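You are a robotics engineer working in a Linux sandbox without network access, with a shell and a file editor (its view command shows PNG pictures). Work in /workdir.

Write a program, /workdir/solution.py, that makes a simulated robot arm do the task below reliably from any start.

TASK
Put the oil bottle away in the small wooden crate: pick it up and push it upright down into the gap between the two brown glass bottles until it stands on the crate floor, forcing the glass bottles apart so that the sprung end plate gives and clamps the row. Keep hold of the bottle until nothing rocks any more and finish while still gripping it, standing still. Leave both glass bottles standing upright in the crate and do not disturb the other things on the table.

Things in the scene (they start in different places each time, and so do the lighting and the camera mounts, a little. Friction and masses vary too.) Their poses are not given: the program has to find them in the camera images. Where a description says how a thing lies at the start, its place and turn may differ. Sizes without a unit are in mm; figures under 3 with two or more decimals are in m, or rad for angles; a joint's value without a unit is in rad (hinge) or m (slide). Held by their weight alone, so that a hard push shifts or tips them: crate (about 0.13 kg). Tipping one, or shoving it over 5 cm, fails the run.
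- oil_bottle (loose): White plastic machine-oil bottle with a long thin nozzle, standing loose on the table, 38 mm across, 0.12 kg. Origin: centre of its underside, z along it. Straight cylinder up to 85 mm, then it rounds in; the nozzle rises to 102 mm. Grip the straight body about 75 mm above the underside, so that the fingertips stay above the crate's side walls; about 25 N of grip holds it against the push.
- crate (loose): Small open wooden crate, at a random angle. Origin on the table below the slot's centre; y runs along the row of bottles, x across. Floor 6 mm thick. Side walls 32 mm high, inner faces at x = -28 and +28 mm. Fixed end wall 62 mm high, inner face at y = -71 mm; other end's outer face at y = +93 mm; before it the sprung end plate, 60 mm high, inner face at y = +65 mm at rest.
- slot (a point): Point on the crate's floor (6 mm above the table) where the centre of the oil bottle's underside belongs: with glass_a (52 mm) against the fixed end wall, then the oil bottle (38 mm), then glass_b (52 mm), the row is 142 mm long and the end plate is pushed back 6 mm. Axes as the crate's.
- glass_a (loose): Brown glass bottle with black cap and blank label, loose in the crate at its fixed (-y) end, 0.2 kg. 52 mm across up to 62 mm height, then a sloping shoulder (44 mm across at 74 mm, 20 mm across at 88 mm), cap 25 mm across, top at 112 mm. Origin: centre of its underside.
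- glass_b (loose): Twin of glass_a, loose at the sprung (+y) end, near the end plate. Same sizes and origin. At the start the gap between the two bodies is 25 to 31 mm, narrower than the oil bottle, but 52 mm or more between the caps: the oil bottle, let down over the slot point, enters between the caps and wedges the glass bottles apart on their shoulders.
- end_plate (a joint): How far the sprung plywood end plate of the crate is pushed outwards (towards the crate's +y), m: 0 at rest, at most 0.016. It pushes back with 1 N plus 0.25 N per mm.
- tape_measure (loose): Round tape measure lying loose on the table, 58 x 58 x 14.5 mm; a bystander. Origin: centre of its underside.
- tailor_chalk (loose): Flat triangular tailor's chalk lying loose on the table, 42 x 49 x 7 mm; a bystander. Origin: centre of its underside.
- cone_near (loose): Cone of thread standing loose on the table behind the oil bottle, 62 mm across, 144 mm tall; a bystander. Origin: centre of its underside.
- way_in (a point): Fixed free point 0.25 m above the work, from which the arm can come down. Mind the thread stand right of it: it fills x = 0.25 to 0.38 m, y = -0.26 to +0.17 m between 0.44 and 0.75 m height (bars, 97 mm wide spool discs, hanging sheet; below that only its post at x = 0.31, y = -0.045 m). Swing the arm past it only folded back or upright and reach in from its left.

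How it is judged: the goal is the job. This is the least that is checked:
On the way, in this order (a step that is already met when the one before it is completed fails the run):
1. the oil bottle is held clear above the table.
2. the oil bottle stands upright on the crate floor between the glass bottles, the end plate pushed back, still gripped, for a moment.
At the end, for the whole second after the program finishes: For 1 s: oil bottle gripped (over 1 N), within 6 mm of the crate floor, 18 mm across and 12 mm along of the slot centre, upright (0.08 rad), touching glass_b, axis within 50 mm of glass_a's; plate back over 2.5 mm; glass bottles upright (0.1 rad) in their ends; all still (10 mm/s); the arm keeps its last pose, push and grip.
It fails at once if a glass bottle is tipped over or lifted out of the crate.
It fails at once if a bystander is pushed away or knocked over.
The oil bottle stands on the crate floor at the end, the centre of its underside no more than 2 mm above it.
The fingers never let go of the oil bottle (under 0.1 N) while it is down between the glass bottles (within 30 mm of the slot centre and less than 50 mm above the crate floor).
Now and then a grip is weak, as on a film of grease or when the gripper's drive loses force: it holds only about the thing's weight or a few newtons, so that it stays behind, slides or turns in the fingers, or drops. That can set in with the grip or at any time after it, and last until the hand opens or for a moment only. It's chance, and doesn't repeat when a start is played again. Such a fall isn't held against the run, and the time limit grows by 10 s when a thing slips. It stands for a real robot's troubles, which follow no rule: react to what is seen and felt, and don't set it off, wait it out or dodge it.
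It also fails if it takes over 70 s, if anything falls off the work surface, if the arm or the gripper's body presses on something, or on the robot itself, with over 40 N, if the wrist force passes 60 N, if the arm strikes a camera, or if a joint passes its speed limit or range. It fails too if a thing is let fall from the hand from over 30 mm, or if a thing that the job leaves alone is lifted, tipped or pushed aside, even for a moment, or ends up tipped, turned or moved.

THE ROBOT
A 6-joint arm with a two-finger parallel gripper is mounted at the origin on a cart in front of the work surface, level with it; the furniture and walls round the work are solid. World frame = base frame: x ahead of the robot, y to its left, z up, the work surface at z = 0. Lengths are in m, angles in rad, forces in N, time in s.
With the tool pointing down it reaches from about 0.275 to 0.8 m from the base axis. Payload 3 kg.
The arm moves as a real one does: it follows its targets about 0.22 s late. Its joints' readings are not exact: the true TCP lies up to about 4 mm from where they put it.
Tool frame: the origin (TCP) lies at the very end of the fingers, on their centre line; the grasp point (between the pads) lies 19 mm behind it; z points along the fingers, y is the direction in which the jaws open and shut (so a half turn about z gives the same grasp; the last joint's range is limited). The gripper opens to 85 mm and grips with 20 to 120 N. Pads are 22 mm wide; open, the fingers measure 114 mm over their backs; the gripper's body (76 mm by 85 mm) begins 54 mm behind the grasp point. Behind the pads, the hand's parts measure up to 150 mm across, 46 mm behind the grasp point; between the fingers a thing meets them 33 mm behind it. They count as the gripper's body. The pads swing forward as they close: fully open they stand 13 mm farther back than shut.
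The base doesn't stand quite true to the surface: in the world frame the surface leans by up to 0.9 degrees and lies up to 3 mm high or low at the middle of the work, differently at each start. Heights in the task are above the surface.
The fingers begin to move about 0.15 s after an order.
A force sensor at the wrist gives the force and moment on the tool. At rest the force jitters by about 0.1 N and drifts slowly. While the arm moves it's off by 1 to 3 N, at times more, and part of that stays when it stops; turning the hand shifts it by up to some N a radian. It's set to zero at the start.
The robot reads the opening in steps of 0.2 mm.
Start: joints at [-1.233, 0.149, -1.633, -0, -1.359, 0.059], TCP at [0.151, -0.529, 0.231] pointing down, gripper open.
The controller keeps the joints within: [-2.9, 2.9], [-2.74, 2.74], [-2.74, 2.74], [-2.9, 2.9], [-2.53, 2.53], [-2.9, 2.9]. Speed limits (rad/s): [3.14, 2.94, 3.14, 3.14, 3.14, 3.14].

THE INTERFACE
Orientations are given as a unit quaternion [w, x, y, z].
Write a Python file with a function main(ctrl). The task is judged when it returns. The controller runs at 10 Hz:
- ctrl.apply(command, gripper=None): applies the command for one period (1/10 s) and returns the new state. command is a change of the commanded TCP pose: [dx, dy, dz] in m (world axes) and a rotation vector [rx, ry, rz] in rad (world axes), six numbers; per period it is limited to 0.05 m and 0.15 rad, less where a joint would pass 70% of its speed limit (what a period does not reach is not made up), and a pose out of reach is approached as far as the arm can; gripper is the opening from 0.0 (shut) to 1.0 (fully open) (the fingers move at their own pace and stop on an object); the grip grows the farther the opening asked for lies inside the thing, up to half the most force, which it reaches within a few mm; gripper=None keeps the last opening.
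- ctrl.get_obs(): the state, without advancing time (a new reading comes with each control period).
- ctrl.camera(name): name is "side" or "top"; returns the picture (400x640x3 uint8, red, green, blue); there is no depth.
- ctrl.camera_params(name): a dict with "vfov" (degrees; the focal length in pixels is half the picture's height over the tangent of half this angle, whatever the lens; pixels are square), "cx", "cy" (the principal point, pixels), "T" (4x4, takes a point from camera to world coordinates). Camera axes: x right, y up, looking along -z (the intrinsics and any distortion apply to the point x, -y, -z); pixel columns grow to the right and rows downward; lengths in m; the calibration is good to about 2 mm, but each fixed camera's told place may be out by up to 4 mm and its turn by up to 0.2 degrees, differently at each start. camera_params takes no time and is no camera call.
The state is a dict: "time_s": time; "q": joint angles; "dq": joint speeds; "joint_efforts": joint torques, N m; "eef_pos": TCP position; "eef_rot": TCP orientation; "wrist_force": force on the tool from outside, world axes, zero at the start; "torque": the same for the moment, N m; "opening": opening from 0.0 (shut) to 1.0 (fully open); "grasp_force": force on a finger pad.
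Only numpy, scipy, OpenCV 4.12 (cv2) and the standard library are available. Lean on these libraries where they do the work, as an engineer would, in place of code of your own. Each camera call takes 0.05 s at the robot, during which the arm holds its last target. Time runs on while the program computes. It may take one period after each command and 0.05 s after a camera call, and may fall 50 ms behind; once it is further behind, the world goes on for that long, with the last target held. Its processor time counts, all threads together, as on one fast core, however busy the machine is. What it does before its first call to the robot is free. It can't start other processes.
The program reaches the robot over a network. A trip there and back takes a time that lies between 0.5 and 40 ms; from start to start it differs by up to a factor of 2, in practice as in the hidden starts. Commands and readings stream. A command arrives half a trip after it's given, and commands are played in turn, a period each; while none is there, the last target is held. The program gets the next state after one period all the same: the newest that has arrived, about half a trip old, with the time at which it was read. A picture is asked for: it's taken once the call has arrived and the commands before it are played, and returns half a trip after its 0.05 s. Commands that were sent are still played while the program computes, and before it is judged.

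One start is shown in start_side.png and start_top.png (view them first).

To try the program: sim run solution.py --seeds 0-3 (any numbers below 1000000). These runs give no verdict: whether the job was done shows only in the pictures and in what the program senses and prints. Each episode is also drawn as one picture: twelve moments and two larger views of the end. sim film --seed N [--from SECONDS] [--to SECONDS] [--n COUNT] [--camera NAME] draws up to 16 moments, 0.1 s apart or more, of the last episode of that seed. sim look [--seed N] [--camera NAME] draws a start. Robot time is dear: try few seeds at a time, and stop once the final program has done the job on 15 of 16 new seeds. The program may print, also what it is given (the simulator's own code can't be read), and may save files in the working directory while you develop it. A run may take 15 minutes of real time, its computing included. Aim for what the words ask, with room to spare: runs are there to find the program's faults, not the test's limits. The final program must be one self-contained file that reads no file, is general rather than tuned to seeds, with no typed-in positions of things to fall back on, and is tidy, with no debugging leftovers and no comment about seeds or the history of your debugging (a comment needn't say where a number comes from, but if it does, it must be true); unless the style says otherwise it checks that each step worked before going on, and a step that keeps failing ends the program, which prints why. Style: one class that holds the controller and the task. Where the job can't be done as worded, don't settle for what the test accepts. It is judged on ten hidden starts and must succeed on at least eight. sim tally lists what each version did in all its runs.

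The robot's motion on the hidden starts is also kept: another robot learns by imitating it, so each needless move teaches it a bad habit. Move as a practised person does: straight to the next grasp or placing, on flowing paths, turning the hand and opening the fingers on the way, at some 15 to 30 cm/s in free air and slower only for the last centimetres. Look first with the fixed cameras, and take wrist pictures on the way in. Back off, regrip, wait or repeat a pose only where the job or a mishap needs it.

View /workdir/start_side.png

View /workdir/start_top.png

```bash
cd /workdir; ls -la; sim --help; nproc; python3 -c "import cv2,scipy,numpy;print(cv2.__version__,scipy.__version__,numpy.__version__)"
```

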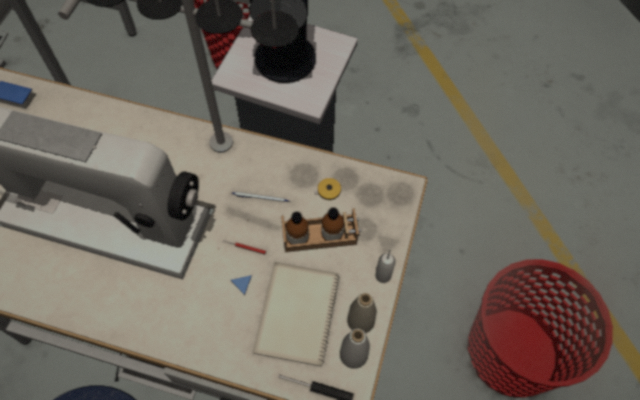

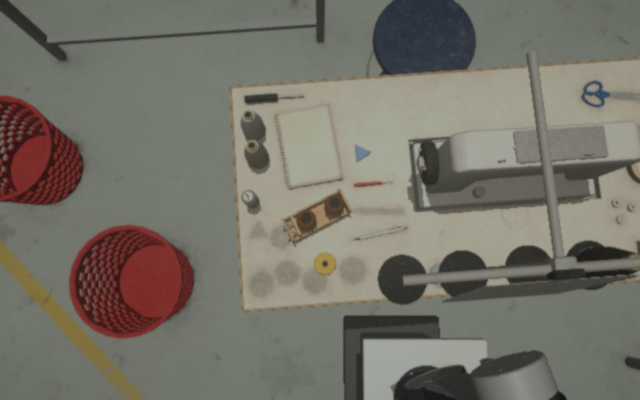

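```text
total 660
drwxr-xr-x  3 agent agent   4096 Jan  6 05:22 .
drwxr-xr-x 23 root  root    4096 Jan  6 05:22 ..
drwxr-xr-x  2 agent agent   4096 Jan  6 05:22 pics
-rw-r--r--  1 agent agent 338919 Jan  1  1970 start_side.png
-rw-r--r--  1 agent agent 323155 Jan  1  1970 start_top.png
usage: sim [-h] {run,look,film,tally} ...

positional arguments:
  {run,look,film,tally}

options:
  -h, --help            show this help message and exit
4
4.12.0 1.16.1 2.3.5
```

```bash
cd /workdir; sim run --help; sim look --help; sim film --help; ls pics
cat > grab.py <<'E'
import numpy as np, pickle, time, os, glob
def main(ctrl):
    o=ctrl.get_obs()
    d={'obs':o}
    for n in ('side','top'):
        d[n]=[ctrl.camera(n) for _ in range(2)]
        d[n+'_p']=ctrl.camera_params(n)
    print(o); print(d['side_p'],d['top_p'])
    pickle.dump(d,open('/workdir/data/%d.pkl'%time.time_ns(),'wb'))
E
mkdir -p data; sim run grab.py --seeds 0; ls data pics
```

```text
usage: sim run [-h] [--seeds SEEDS] [--film] program

positional arguments:
  program

options:
  -h, --help     show this help message and exit
  --seeds SEEDS
  --film
usage: sim look [-h] [--seed SEED] [--camera CAMERA]

options:
  -h, --help       show this help message and exit
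  --seed SEED
  --camera CAMERA
usage: sim film [-h] [--seed SEED] [--from START] [--to STOP] [--n N]
                [--camera CAMERA]

options:
  -h, --help       show this help message and exit
  --seed SEED
  --from START
  --to STOP
  --n N
  --camera CAMERA
seed 0: ran (1.61 s)
  peaks (forces smoothed over 0.04 s; joint_speed as a share of its limit): {'wrist_N': 0.03, 'joint_speed': 0.0}
  printed:
    {'time_s': 0.0, 'q': array([-1.23311225e+00,  1.49594621e-01, -1.63351449e+00,  8.60444878e-05,
           -1.35950286e+00,  5.88575216e-02]), 'dq': array([ 0.00102425, -0.0007031 , -0.00211438, -0.00102201, -0.00177729,
           -0.00016234]), 'joint_efforts': array([-6.90974265e-02, -2.50994277e+01,  2.02193932e+01, -7.22773907e-01,
            1.24621978e-02,  1.19766033e-02]), 'eef_pos': array([ 0.15131602, -0.52853022,  0.23077057]), 'eef_rot': array([-3.17352723e-04,  7.98501718e-01, -6.01992314e-01, -4.01007012e-04]), 'wrist_force': array([0., 0., 0.]), 'torque': array([-6.11647058e-05, -8.60606952e-04,  5.20590095e-04]), 'grasp_force': 0.0, 'opening': 0.9997189695550351}
    {'vfov': 35.75198303556081, 'cx': 322.9579310278126, 'cy': 191.4373656076243, 'T': array([[-0.3810712 , -0.81138971,  0.4432059 ,  1.03620918],
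           [ 0.92454339, -0.33550123,  0.18071648,  0.4864779 ],
           [ 0.00206463,  0.47862893,  0.87801485,  1.31960551],
           [ 0.        ,  0.        ,  0.        ,  1.        ]])} {'vfov': 39.479058856176934, 'cx': 320.6384036759094, 'cy': 201.7722345597277, 'T': array([[ 0.00406826,  0.99217548, -0.12478491,  0.31049599],
           [-0.99997249,  0.00326248, -0.00666097,  0.27019369],
           [-0.00620174,  0.12480858,  0.99216146,  1.46800963],
           [ 0.        ,  0.        ,  0.        ,  1.        ]])}
1 run
data:
1799212954848828193.pkl

pics:
```

```bash
cd /workdir; mv data/*.pkl s0.tmp; sed -i 's/print(o); print.*/pass/; s/range(2)/range(3)/' grab.py; sim run grab.py --seeds 1-11 | tail -5; i=1; for f in $(ls data/*.pkl); do mv $f data/tmp$i; i=$((i+1)); done; mv s0.tmp data/tmp0; ls data pics; sim look --seed 3; ls pics
```

```text
seed 10: ran (1.82 s)
  peaks (forces smoothed over 0.04 s; joint_speed as a share of its limit): {'wrist_N': 0.02, 'joint_speed': 0.0}
seed 11: ran (1.84 s)
  peaks (forces smoothed over 0.04 s; joint_speed as a share of its limit): {'wrist_N': 0.02, 'joint_speed': 0.0}
11 run
data:
tmp0
tmp1
tmp10
tmp11
tmp2
tmp3
tmp4
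tmp5
tmp6
tmp7
tmp8
tmp9

pics:
picture: /workdir/pics/look_1.png
look_1.png
```

```bash
cd /workdir; cat > view.py <<'E'
import pickle,numpy as np,cv2
def proj(p,P):
    T=p['T'];c=(np.asarray(P)-T[:3,3])@T[:3,:3];f=200/np.tan(np.radians(p['vfov'])/2)
    return np.stack([p['cx']+f*c[...,0]/-c[...,2],p['cy']-f*c[...,1]/-c[...,2]],-1)
if __name__=='__main__':
  for cam in('side','top'):
    t=[]
    for i in range(12):
        d=pickle.load(open(f'data/tmp{i}','rb'));p=d[cam+'_p']
        u,v=proj(p,[.46,.35,0.03]).astype(int)
        im=d[cam][0][max(v-100,0):v+100,u-110:u+110]
        t.append(cv2.resize(im,(440,400),interpolation=cv2.INTER_CUBIC))
        print(cam,i,p['vfov'],p['T'][:3,3],u,v,np.std(d[cam][0].astype(float)-d[cam][1]))
    cv2.imwrite(f'm_{cam}.png',np.vstack([np.hstack(t[k:k+4]) for k in(0,4,8)])[...,::-1])
E
python3 view.py
```

View /workdir/m_side.png

View /workdir/m_top.png

View /workdir/pics/look_1.png

```text
side 0 35.75198303556081 [1.03620918 0.4864779  1.31960551] 362 237 1.8025502799076047
side 1 35.75198303556081 [1.01567933 0.48729821 1.33619402] 354 223 1.84586736730608
side 2 35.75198303556081 [1.06997316 0.50378555 1.33039355] 364 233 1.757597614071812
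side 3 35.75198303556081 [1.05439514 0.48251352 1.33617602] 356 223 1.7326170966780583
side 4 35.75198303556081 [1.05429222 0.508187   1.33585417] 364 234 1.820120989448954
side 5 35.75198303556081 [1.06581595 0.47562575 1.32470028] 352 227 1.8254864900311334
side 6 35.75198303556081 [1.05382399 0.48706471 1.33460286] 351 224 1.8196470323924108
side 7 35.75198303556081 [1.07185894 0.50835482 1.3270621 ] 363 221 1.6865295906988216
side 8 35.75198303556081 [1.02893224 0.46137373 1.31610811] 360 234 1.6894575425018514
side 9 35.75198303556081 [1.0683092  0.48417684 1.31482912] 357 222 1.6528534147891534
side 10 35.75198303556081 [1.06401279 0.50855111 1.31060338] 352 235 1.6646304193170272
side 11 35.75198303556081 [1.03273303 0.50147166 1.31752933] 352 229 1.6630378053911985
top 0 39.479058856176934 [0.31049599 0.27019369 1.46800963] 293 213 1.6453697591383856
top 1 39.479058856176934 [0.29029854 0.25748524 1.47945642] 289 205 1.7343172868568812
top 2 39.479058856176934 [0.33053743 0.27220591 1.46394318] 285 201 1.754208987614062
top 3 39.479058856176934 [0.29295427 0.24894549 1.4878108 ] 289 207 1.7150510986841818
top 4 39.479058856176934 [0.32702228 0.27336859 1.46400647] 284 217 1.6835802336435193
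top 5 39.479058856176934 [0.28835225 0.25085851 1.48832694] 288 210 1.7705795837454565
top 6 39.479058856176934 [0.31253858 0.24693595 1.49274459] 286 204 1.7559415641374805
top 7 39.479058856176934 [0.2945738  0.27930151 1.47973409] 285 212 1.7059611300802746
top 8 39.479058856176934 [0.30393436 0.26321842 1.45890317] 278 204 1.931810249299739
top 9 39.479058856176934 [0.29925297 0.27210061 1.48614562] 295 210 1.7185171270147501
top 10 39.479058856176934 [0.31562894 0.25901961 1.49538501] 280 208 1.5914720910652314
top 11 39.479058856176934 [0.2814375  0.27578018 1.45563131] 289 215 1.7207233585717419
```

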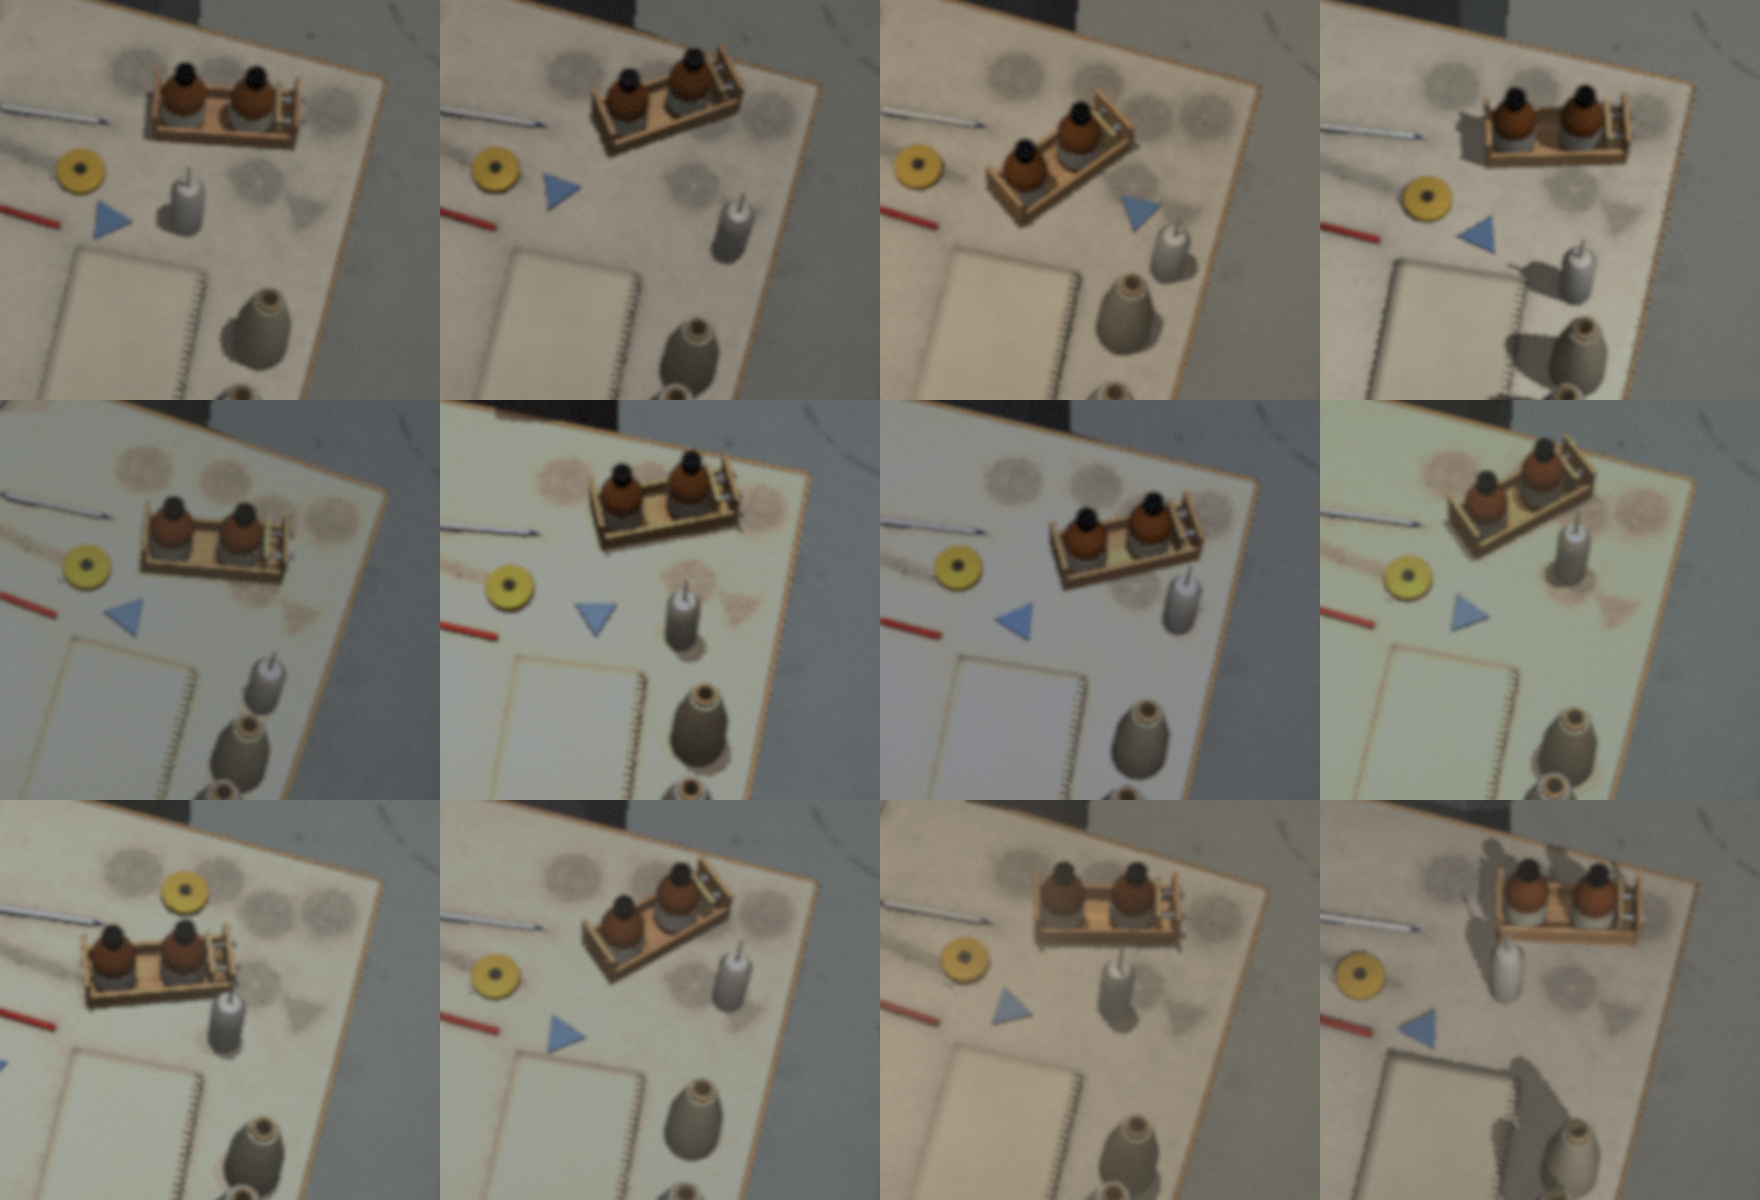

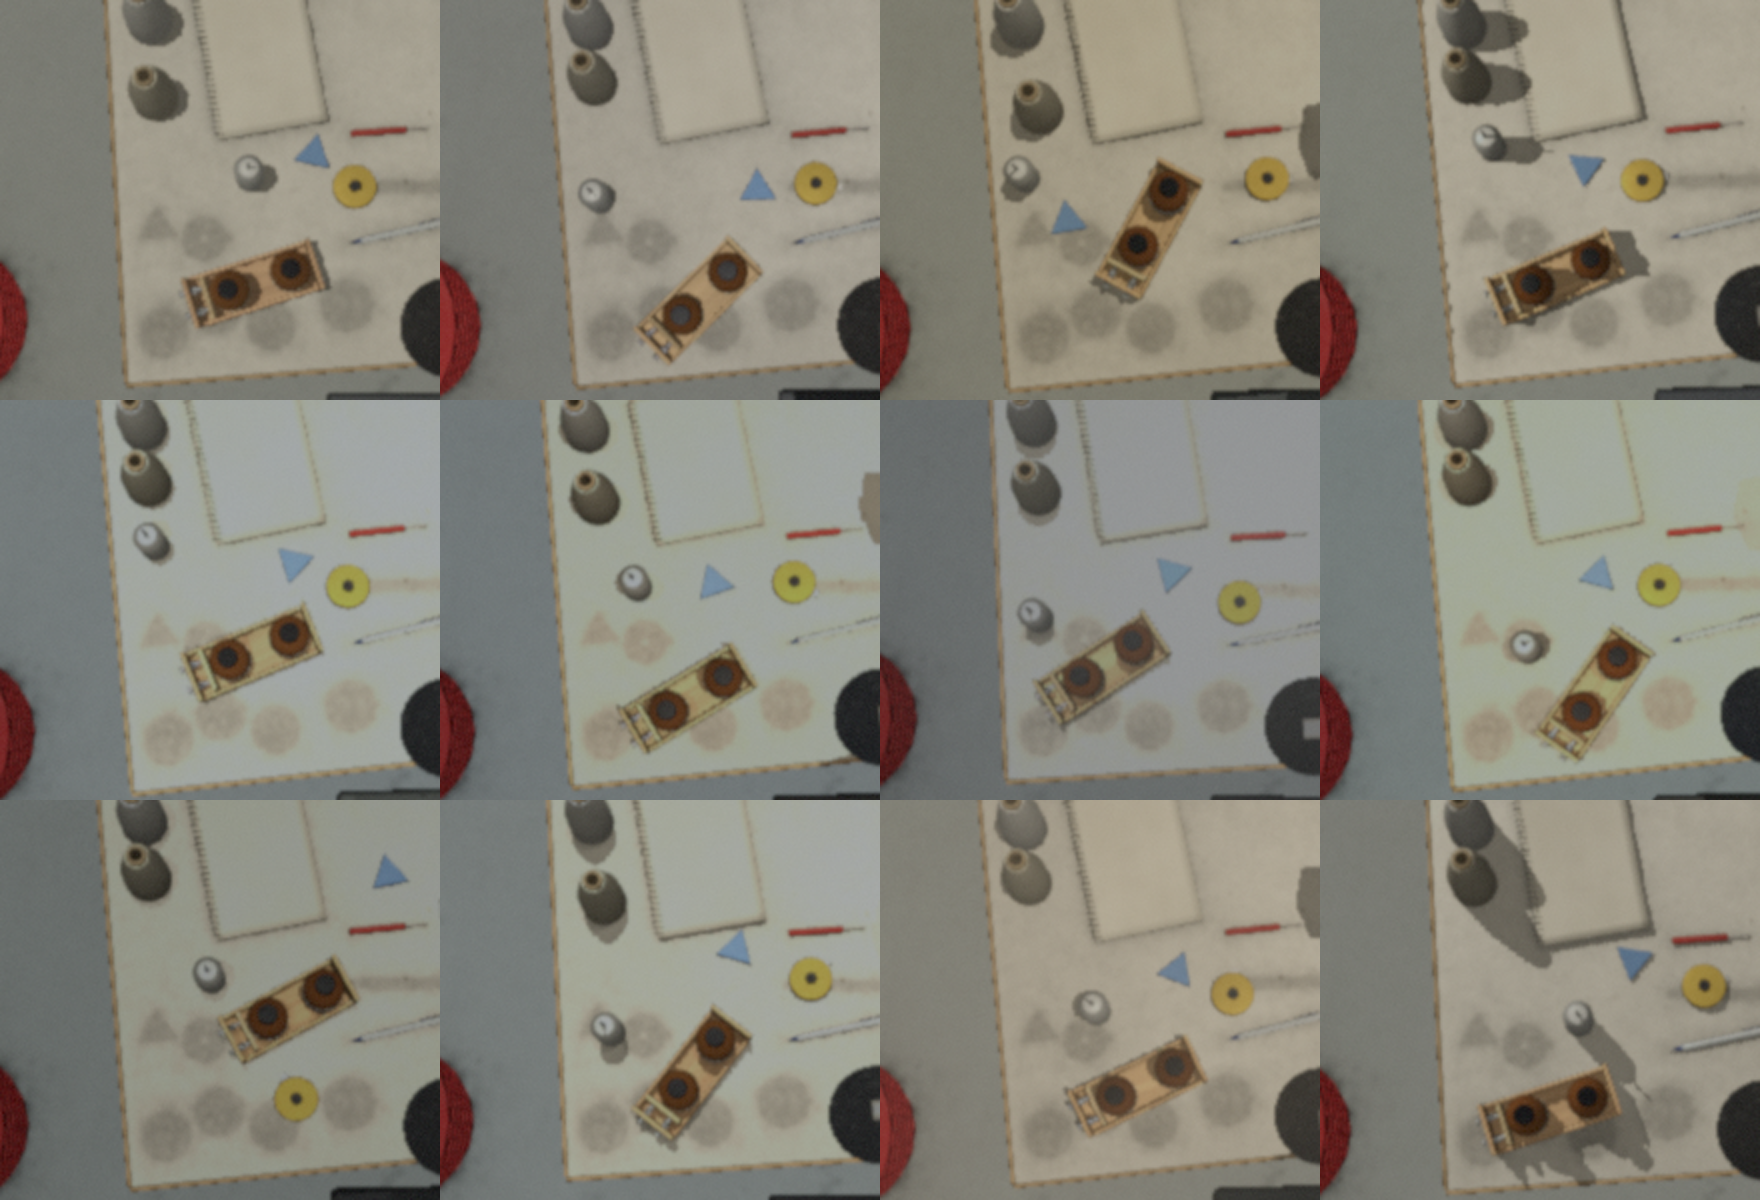

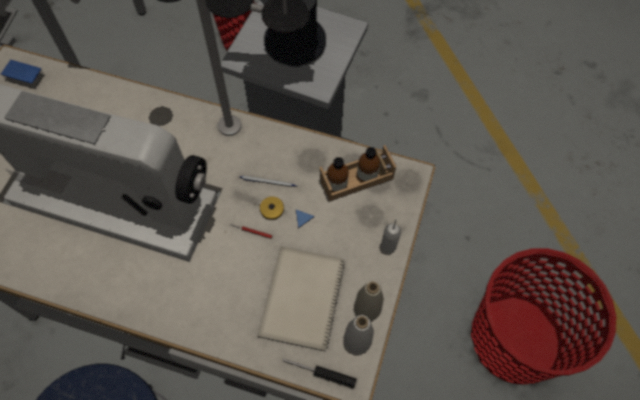

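```bash
cd /workdir; cat > ident.py <<'E'
import numpy as np, pickle
def main(ctrl):
    L=[];C=[]
    def go(d,n,g=None):
        for i in range(n):
            L.append(ctrl.apply(np.array(d,float),g));C.append(d)
    go([-.015,.015,.015,0,0,0],10)
    go([0,0,0,0,0,0],6,0.0)
    go([0,0,0,0,0,0],8,0.0)
    go([0,0,0,0,.06,0],8,1.0)
    go([-.01,0,.01,.06,-.06,.08],8)
    go([0,0.005,0,-.06,0,-.08],8)
    go([0,0.012,0,0,0,0],14)
    go([0,0,0,0,0,0],6)
    pickle.dump((L,C),open('/workdir/ident.pkl','wb'))
    for o in L[::3]: print(round(o['time_s'],2),o['q'].round(2),o['eef_pos'].round(3),o['wrist_force'].round(1),round(o['opening'],2))
E
sim run ident.py --seeds 0 --film; ls pics
```

```text
seed 0: ran (8.12 s)
  peaks (forces smoothed over 0.04 s; joint_speed as a share of its limit): {'wrist_N': 1.66, 'joint_speed': 0.47}
  printed:
    0.09 [-1.23  0.15 -1.63  0.   -1.36  0.06] [ 0.151 -0.528  0.231] [-0.1 -0.1  0.1] 1.0
    0.39 [-1.26  0.06 -1.68  0.   -1.4   0.03] [ 0.128 -0.504  0.257] [-1.5 -0.3  1. ] 1.0
    0.69 [-1.32 -0.1  -1.74  0.   -1.49 -0.03] [ 0.084 -0.461  0.302] [-1.1  0.6 -0.2] 1.0
    0.99 [-1.4  -0.24 -1.77  0.   -1.6  -0.11] [ 0.038 -0.416  0.347] [-0.2  0.5 -0.7] 1.0
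    1.29 [-1.47 -0.32 -1.78  0.   -1.68 -0.18] [ 0.006 -0.384  0.379] [-1.  -0.   0.3] 0.82
    1.59 [-1.48 -0.33 -1.78  0.   -1.69 -0.19] [ 0.002 -0.379  0.381] [-0.1  0.2  0. ] 0.28
    1.89 [-1.48 -0.33 -1.78  0.   -1.69 -0.19] [ 0.001 -0.379  0.381] [ 0.3  0.1 -0.2] 0.0
    2.19 [-1.48 -0.33 -1.78  0.   -1.69 -0.19] [ 0.001 -0.379  0.381] [ 0.1  0.1 -0.4] 0.0
    2.49 [-1.48 -0.33 -1.78  0.   -1.69 -0.19] [ 0.001 -0.379  0.381] [ 0.1  0.1 -0.4] 0.0
    2.79 [-1.4  -0.33 -1.79 -0.1  -1.7  -0.12] [-0.002 -0.378  0.382] [ 0.2  0.3 -0.7] 0.37
    3.09 [-1.27 -0.32 -1.82 -0.26 -1.72 -0.  ] [-0.002 -0.377  0.384] [0.  1.1 0.2] 0.89
    3.39 [-1.18 -0.28 -1.83 -0.39 -1.76  0.05] [-0.004 -0.376  0.384] [-1.7 -0.3 -0.3] 1.0
    3.69 [-1.3  -0.26 -1.74 -0.31 -1.81 -0.32] [-0.026 -0.376  0.408] [-0.3 -0.8  0.3] 1.0
    3.99 [-1.49 -0.17 -1.58 -0.19 -1.93 -0.76] [-0.056 -0.375  0.438] [-0.7  1.2  0.9] 1.0
    4.29 [-1.61 -0.11 -1.48 -0.1  -2.01 -0.98] [-0.077 -0.373  0.457] [-1.  -0.4 -0.1] 1.0
    4.59 [-1.66 -0.25 -1.57 -0.05 -1.92 -0.82] [-0.079 -0.359  0.461] [ 0.1 -0.1 -0.8] 1.0
    4.89 [-1.68 -0.43 -1.69 -0.03 -1.8  -0.59] [-0.079 -0.344  0.461] [ 0.  -0.4  0.4] 1.0
    5.19 [-1.69 -0.56 -1.78 -0.03 -1.76 -0.5 ] [-0.08  -0.317  0.462] [-0.5 -1.3 -0.5] 1.0
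    5.49 [-1.71 -0.65 -1.83 -0.02 -1.79 -0.51] [-0.08  -0.283  0.462] [-0.5 -0.7  0.5] 1.0
    5.79 [-1.74 -0.74 -1.87 -0.02 -1.84 -0.53] [-0.079 -0.247  0.462] [ 0.2 -1.   0.4] 1.0
    6.09 [-1.77 -0.82 -1.91 -0.01 -1.89 -0.57] [-0.079 -0.21   0.462] [ 0.3  0.5 -0.3] 1.0
    6.39 [-1.82 -0.9  -1.93 -0.   -1.94 -0.61] [-0.079 -0.177  0.462] [-0.2  0.3 -0.3] 1.0
    6.69 [-1.83 -0.91 -1.94  0.   -1.95 -0.62] [-0.079 -0.171  0.461] [ 0.1  0.1 -0. ] 1.0
seed 0 drawn, picture: /workdir/pics/film_13_0.png
1 run
film_13_0.png
look_1.png
```

View /workdir/pics/film_13_0.png

```bash
cd /workdir; sim film --seed 0 --camera foo; cat > fitk.py <<'E'
import pickle,numpy as np
from scipy.spatial.transform import Rotation as R
from scipy.optimize import least_squares
L,C=pickle.load(open('ident.pkl','rb'))
q=np.array([o['q'] for o in L]);P=np.array([o['eef_pos'] for o in L]);Q=R.from_quat([o['eef_rot'] for o in L],scalar_first=True)
import itertools
def fkR(q,s):
    ax='zyyzyz';Rs=[];r=R.identity(len(q))
    for i in range(6):
        r=r*R.from_euler(ax[i],s[i]*q[:,i]);Rs.append(r)
    return Rs
for s in itertools.product([1],[1],[-1],[1,-1],[-1],[1,-1]):
    Rs=fkR(q,s);d=Rs[-1].inv()*Q;m=d.mean();e=(m.inv()*d).magnitude()
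    print(s,e.max(),m.as_rotvec())
    if e.max()<.01:
        A=np.concatenate([Rs[0].as_matrix(),Rs[1].as_matrix()[:,:,[0,2]],Rs[2].as_matrix()[:,:,[0,2]],Rs[3].as_matrix()[:,:,[0,1]],Rs[4].as_matrix()[:,:,[0,2]],Rs[5].as_matrix()[:,:,[0,1]]],2).reshape(-1,13)
        x=np.linalg.lstsq(A,P.ravel())[0];print(x.round(4),np.abs(A@x-P.ravel()).max())
for o in L[8:34]:print(round(o['time_s'],2),o['opening'].__round__(3),o['eef_pos'].round(4))
E
python3 fitk.py
```

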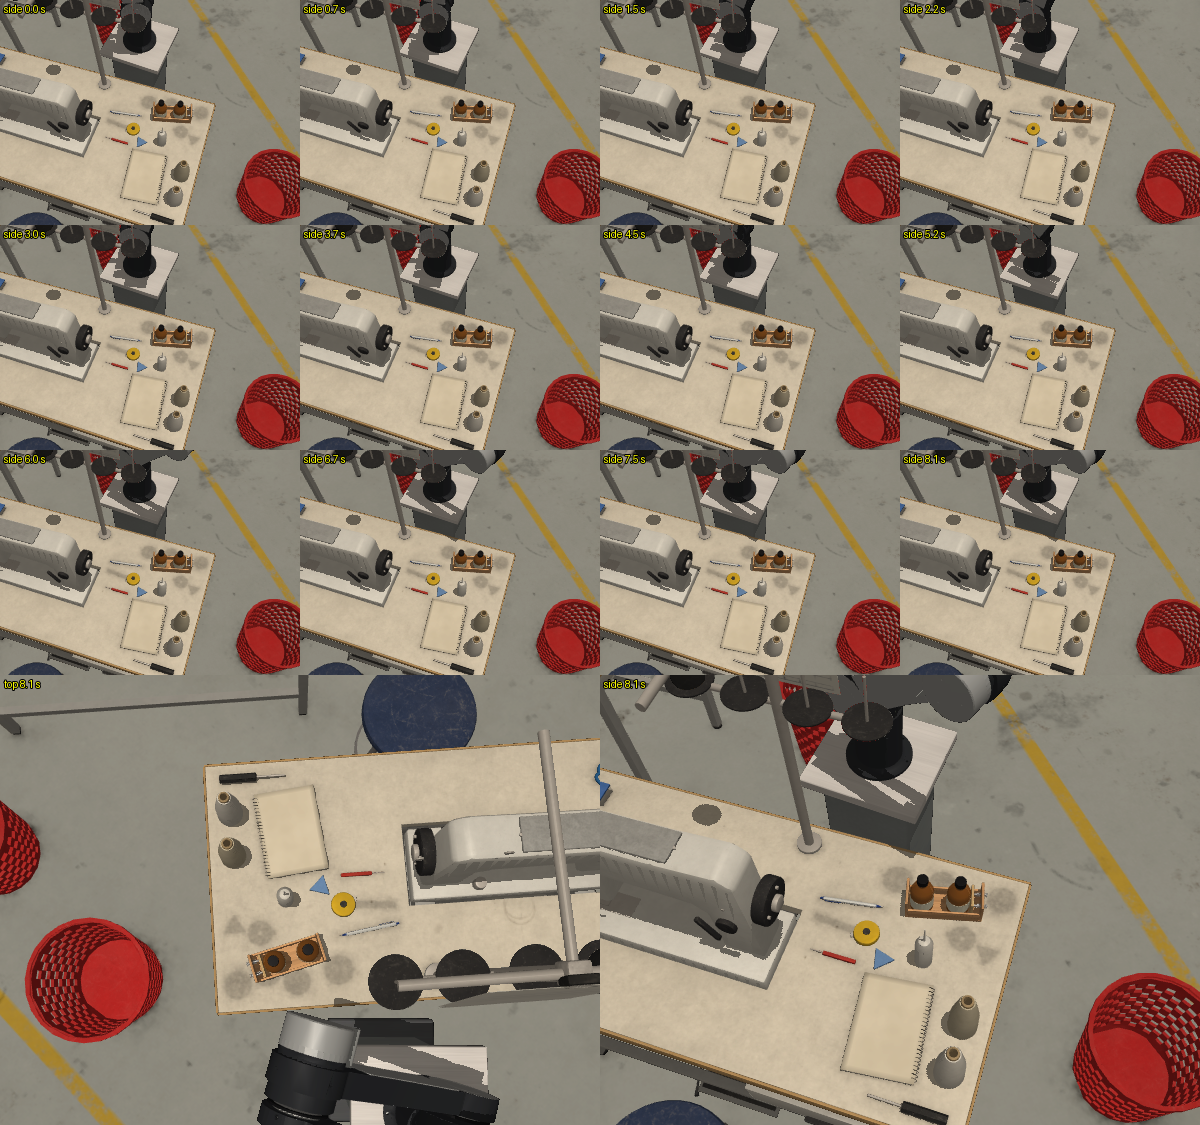

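```text
(1, 1, -1, 1, -1, 1) 6.948067501457836e-16 [ 2.29539097e-17 -0.00000000e+00  3.14159265e+00]
[ 0.      0.0181  0.283  -0.      0.3768 -0.      0.5043 -0.     -0.0504
 -0.      0.3186  0.     -0.    ] 7.771561172376096e-16
(1, 1, -1, 1, -1, -1) 1.282454699761573 [1.78018983e-17 8.68702650e-16 2.45679001e+00]
(1, 1, -1, -1, -1, 1) 0.6705862910546989 [-0.05099009  0.17670874 -3.10622922]
(1, 1, -1, -1, -1, -1) 1.2121823545043917 [ 2.06443603e-11 -1.67949161e-01  2.47314040e+00]
0.89 1.0 [ 0.0535 -0.4313  0.3316]
0.99 1.0 [ 0.0384 -0.4164  0.3467]
1.09 1.0 [ 0.0233 -0.4016  0.3617]
1.19 0.973 [ 0.012  -0.3901  0.3736]
1.29 0.818 [ 0.0062 -0.3841  0.3787]
1.39 0.649 [ 0.0035 -0.3813  0.3799]
1.49 0.47 [ 0.0024 -0.38    0.3803]
1.59 0.283 [ 0.0019 -0.3794  0.3806]
1.69 0.098 [ 0.0017 -0.3791  0.3809]
1.79 0.0 [ 0.0015 -0.379   0.3811]
1.89 0.0 [ 0.0015 -0.3789  0.3812]
1.99 0.0 [ 0.0015 -0.3788  0.3812]
2.09 0.0 [ 0.0014 -0.3788  0.3813]
2.19 0.0 [ 0.0014 -0.3788  0.3813]
2.29 0.0 [ 0.0014 -0.3788  0.3813]
2.39 0.0 [ 0.0014 -0.3788  0.3813]
2.49 0.0 [ 0.0014 -0.3788  0.3813]
2.59 0.027 [-1.000e-04 -3.786e-01  3.812e-01]
2.69 0.201 [-0.0018 -0.3783  0.3815]
2.79 0.375 [-0.0018 -0.3778  0.3823]
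2.89 0.549 [-0.0018 -0.3773  0.3836]
2.99 0.723 [-0.0019 -0.3771  0.3838]
3.09 0.886 [-0.0019 -0.3771  0.3836]
3.19 1.0 [-0.002  -0.3771  0.3835]
3.29 1.0 [-0.0021 -0.3771  0.3834]
3.39 1.0 [-0.004  -0.3764  0.3838]
refused: cameras: side, top
```

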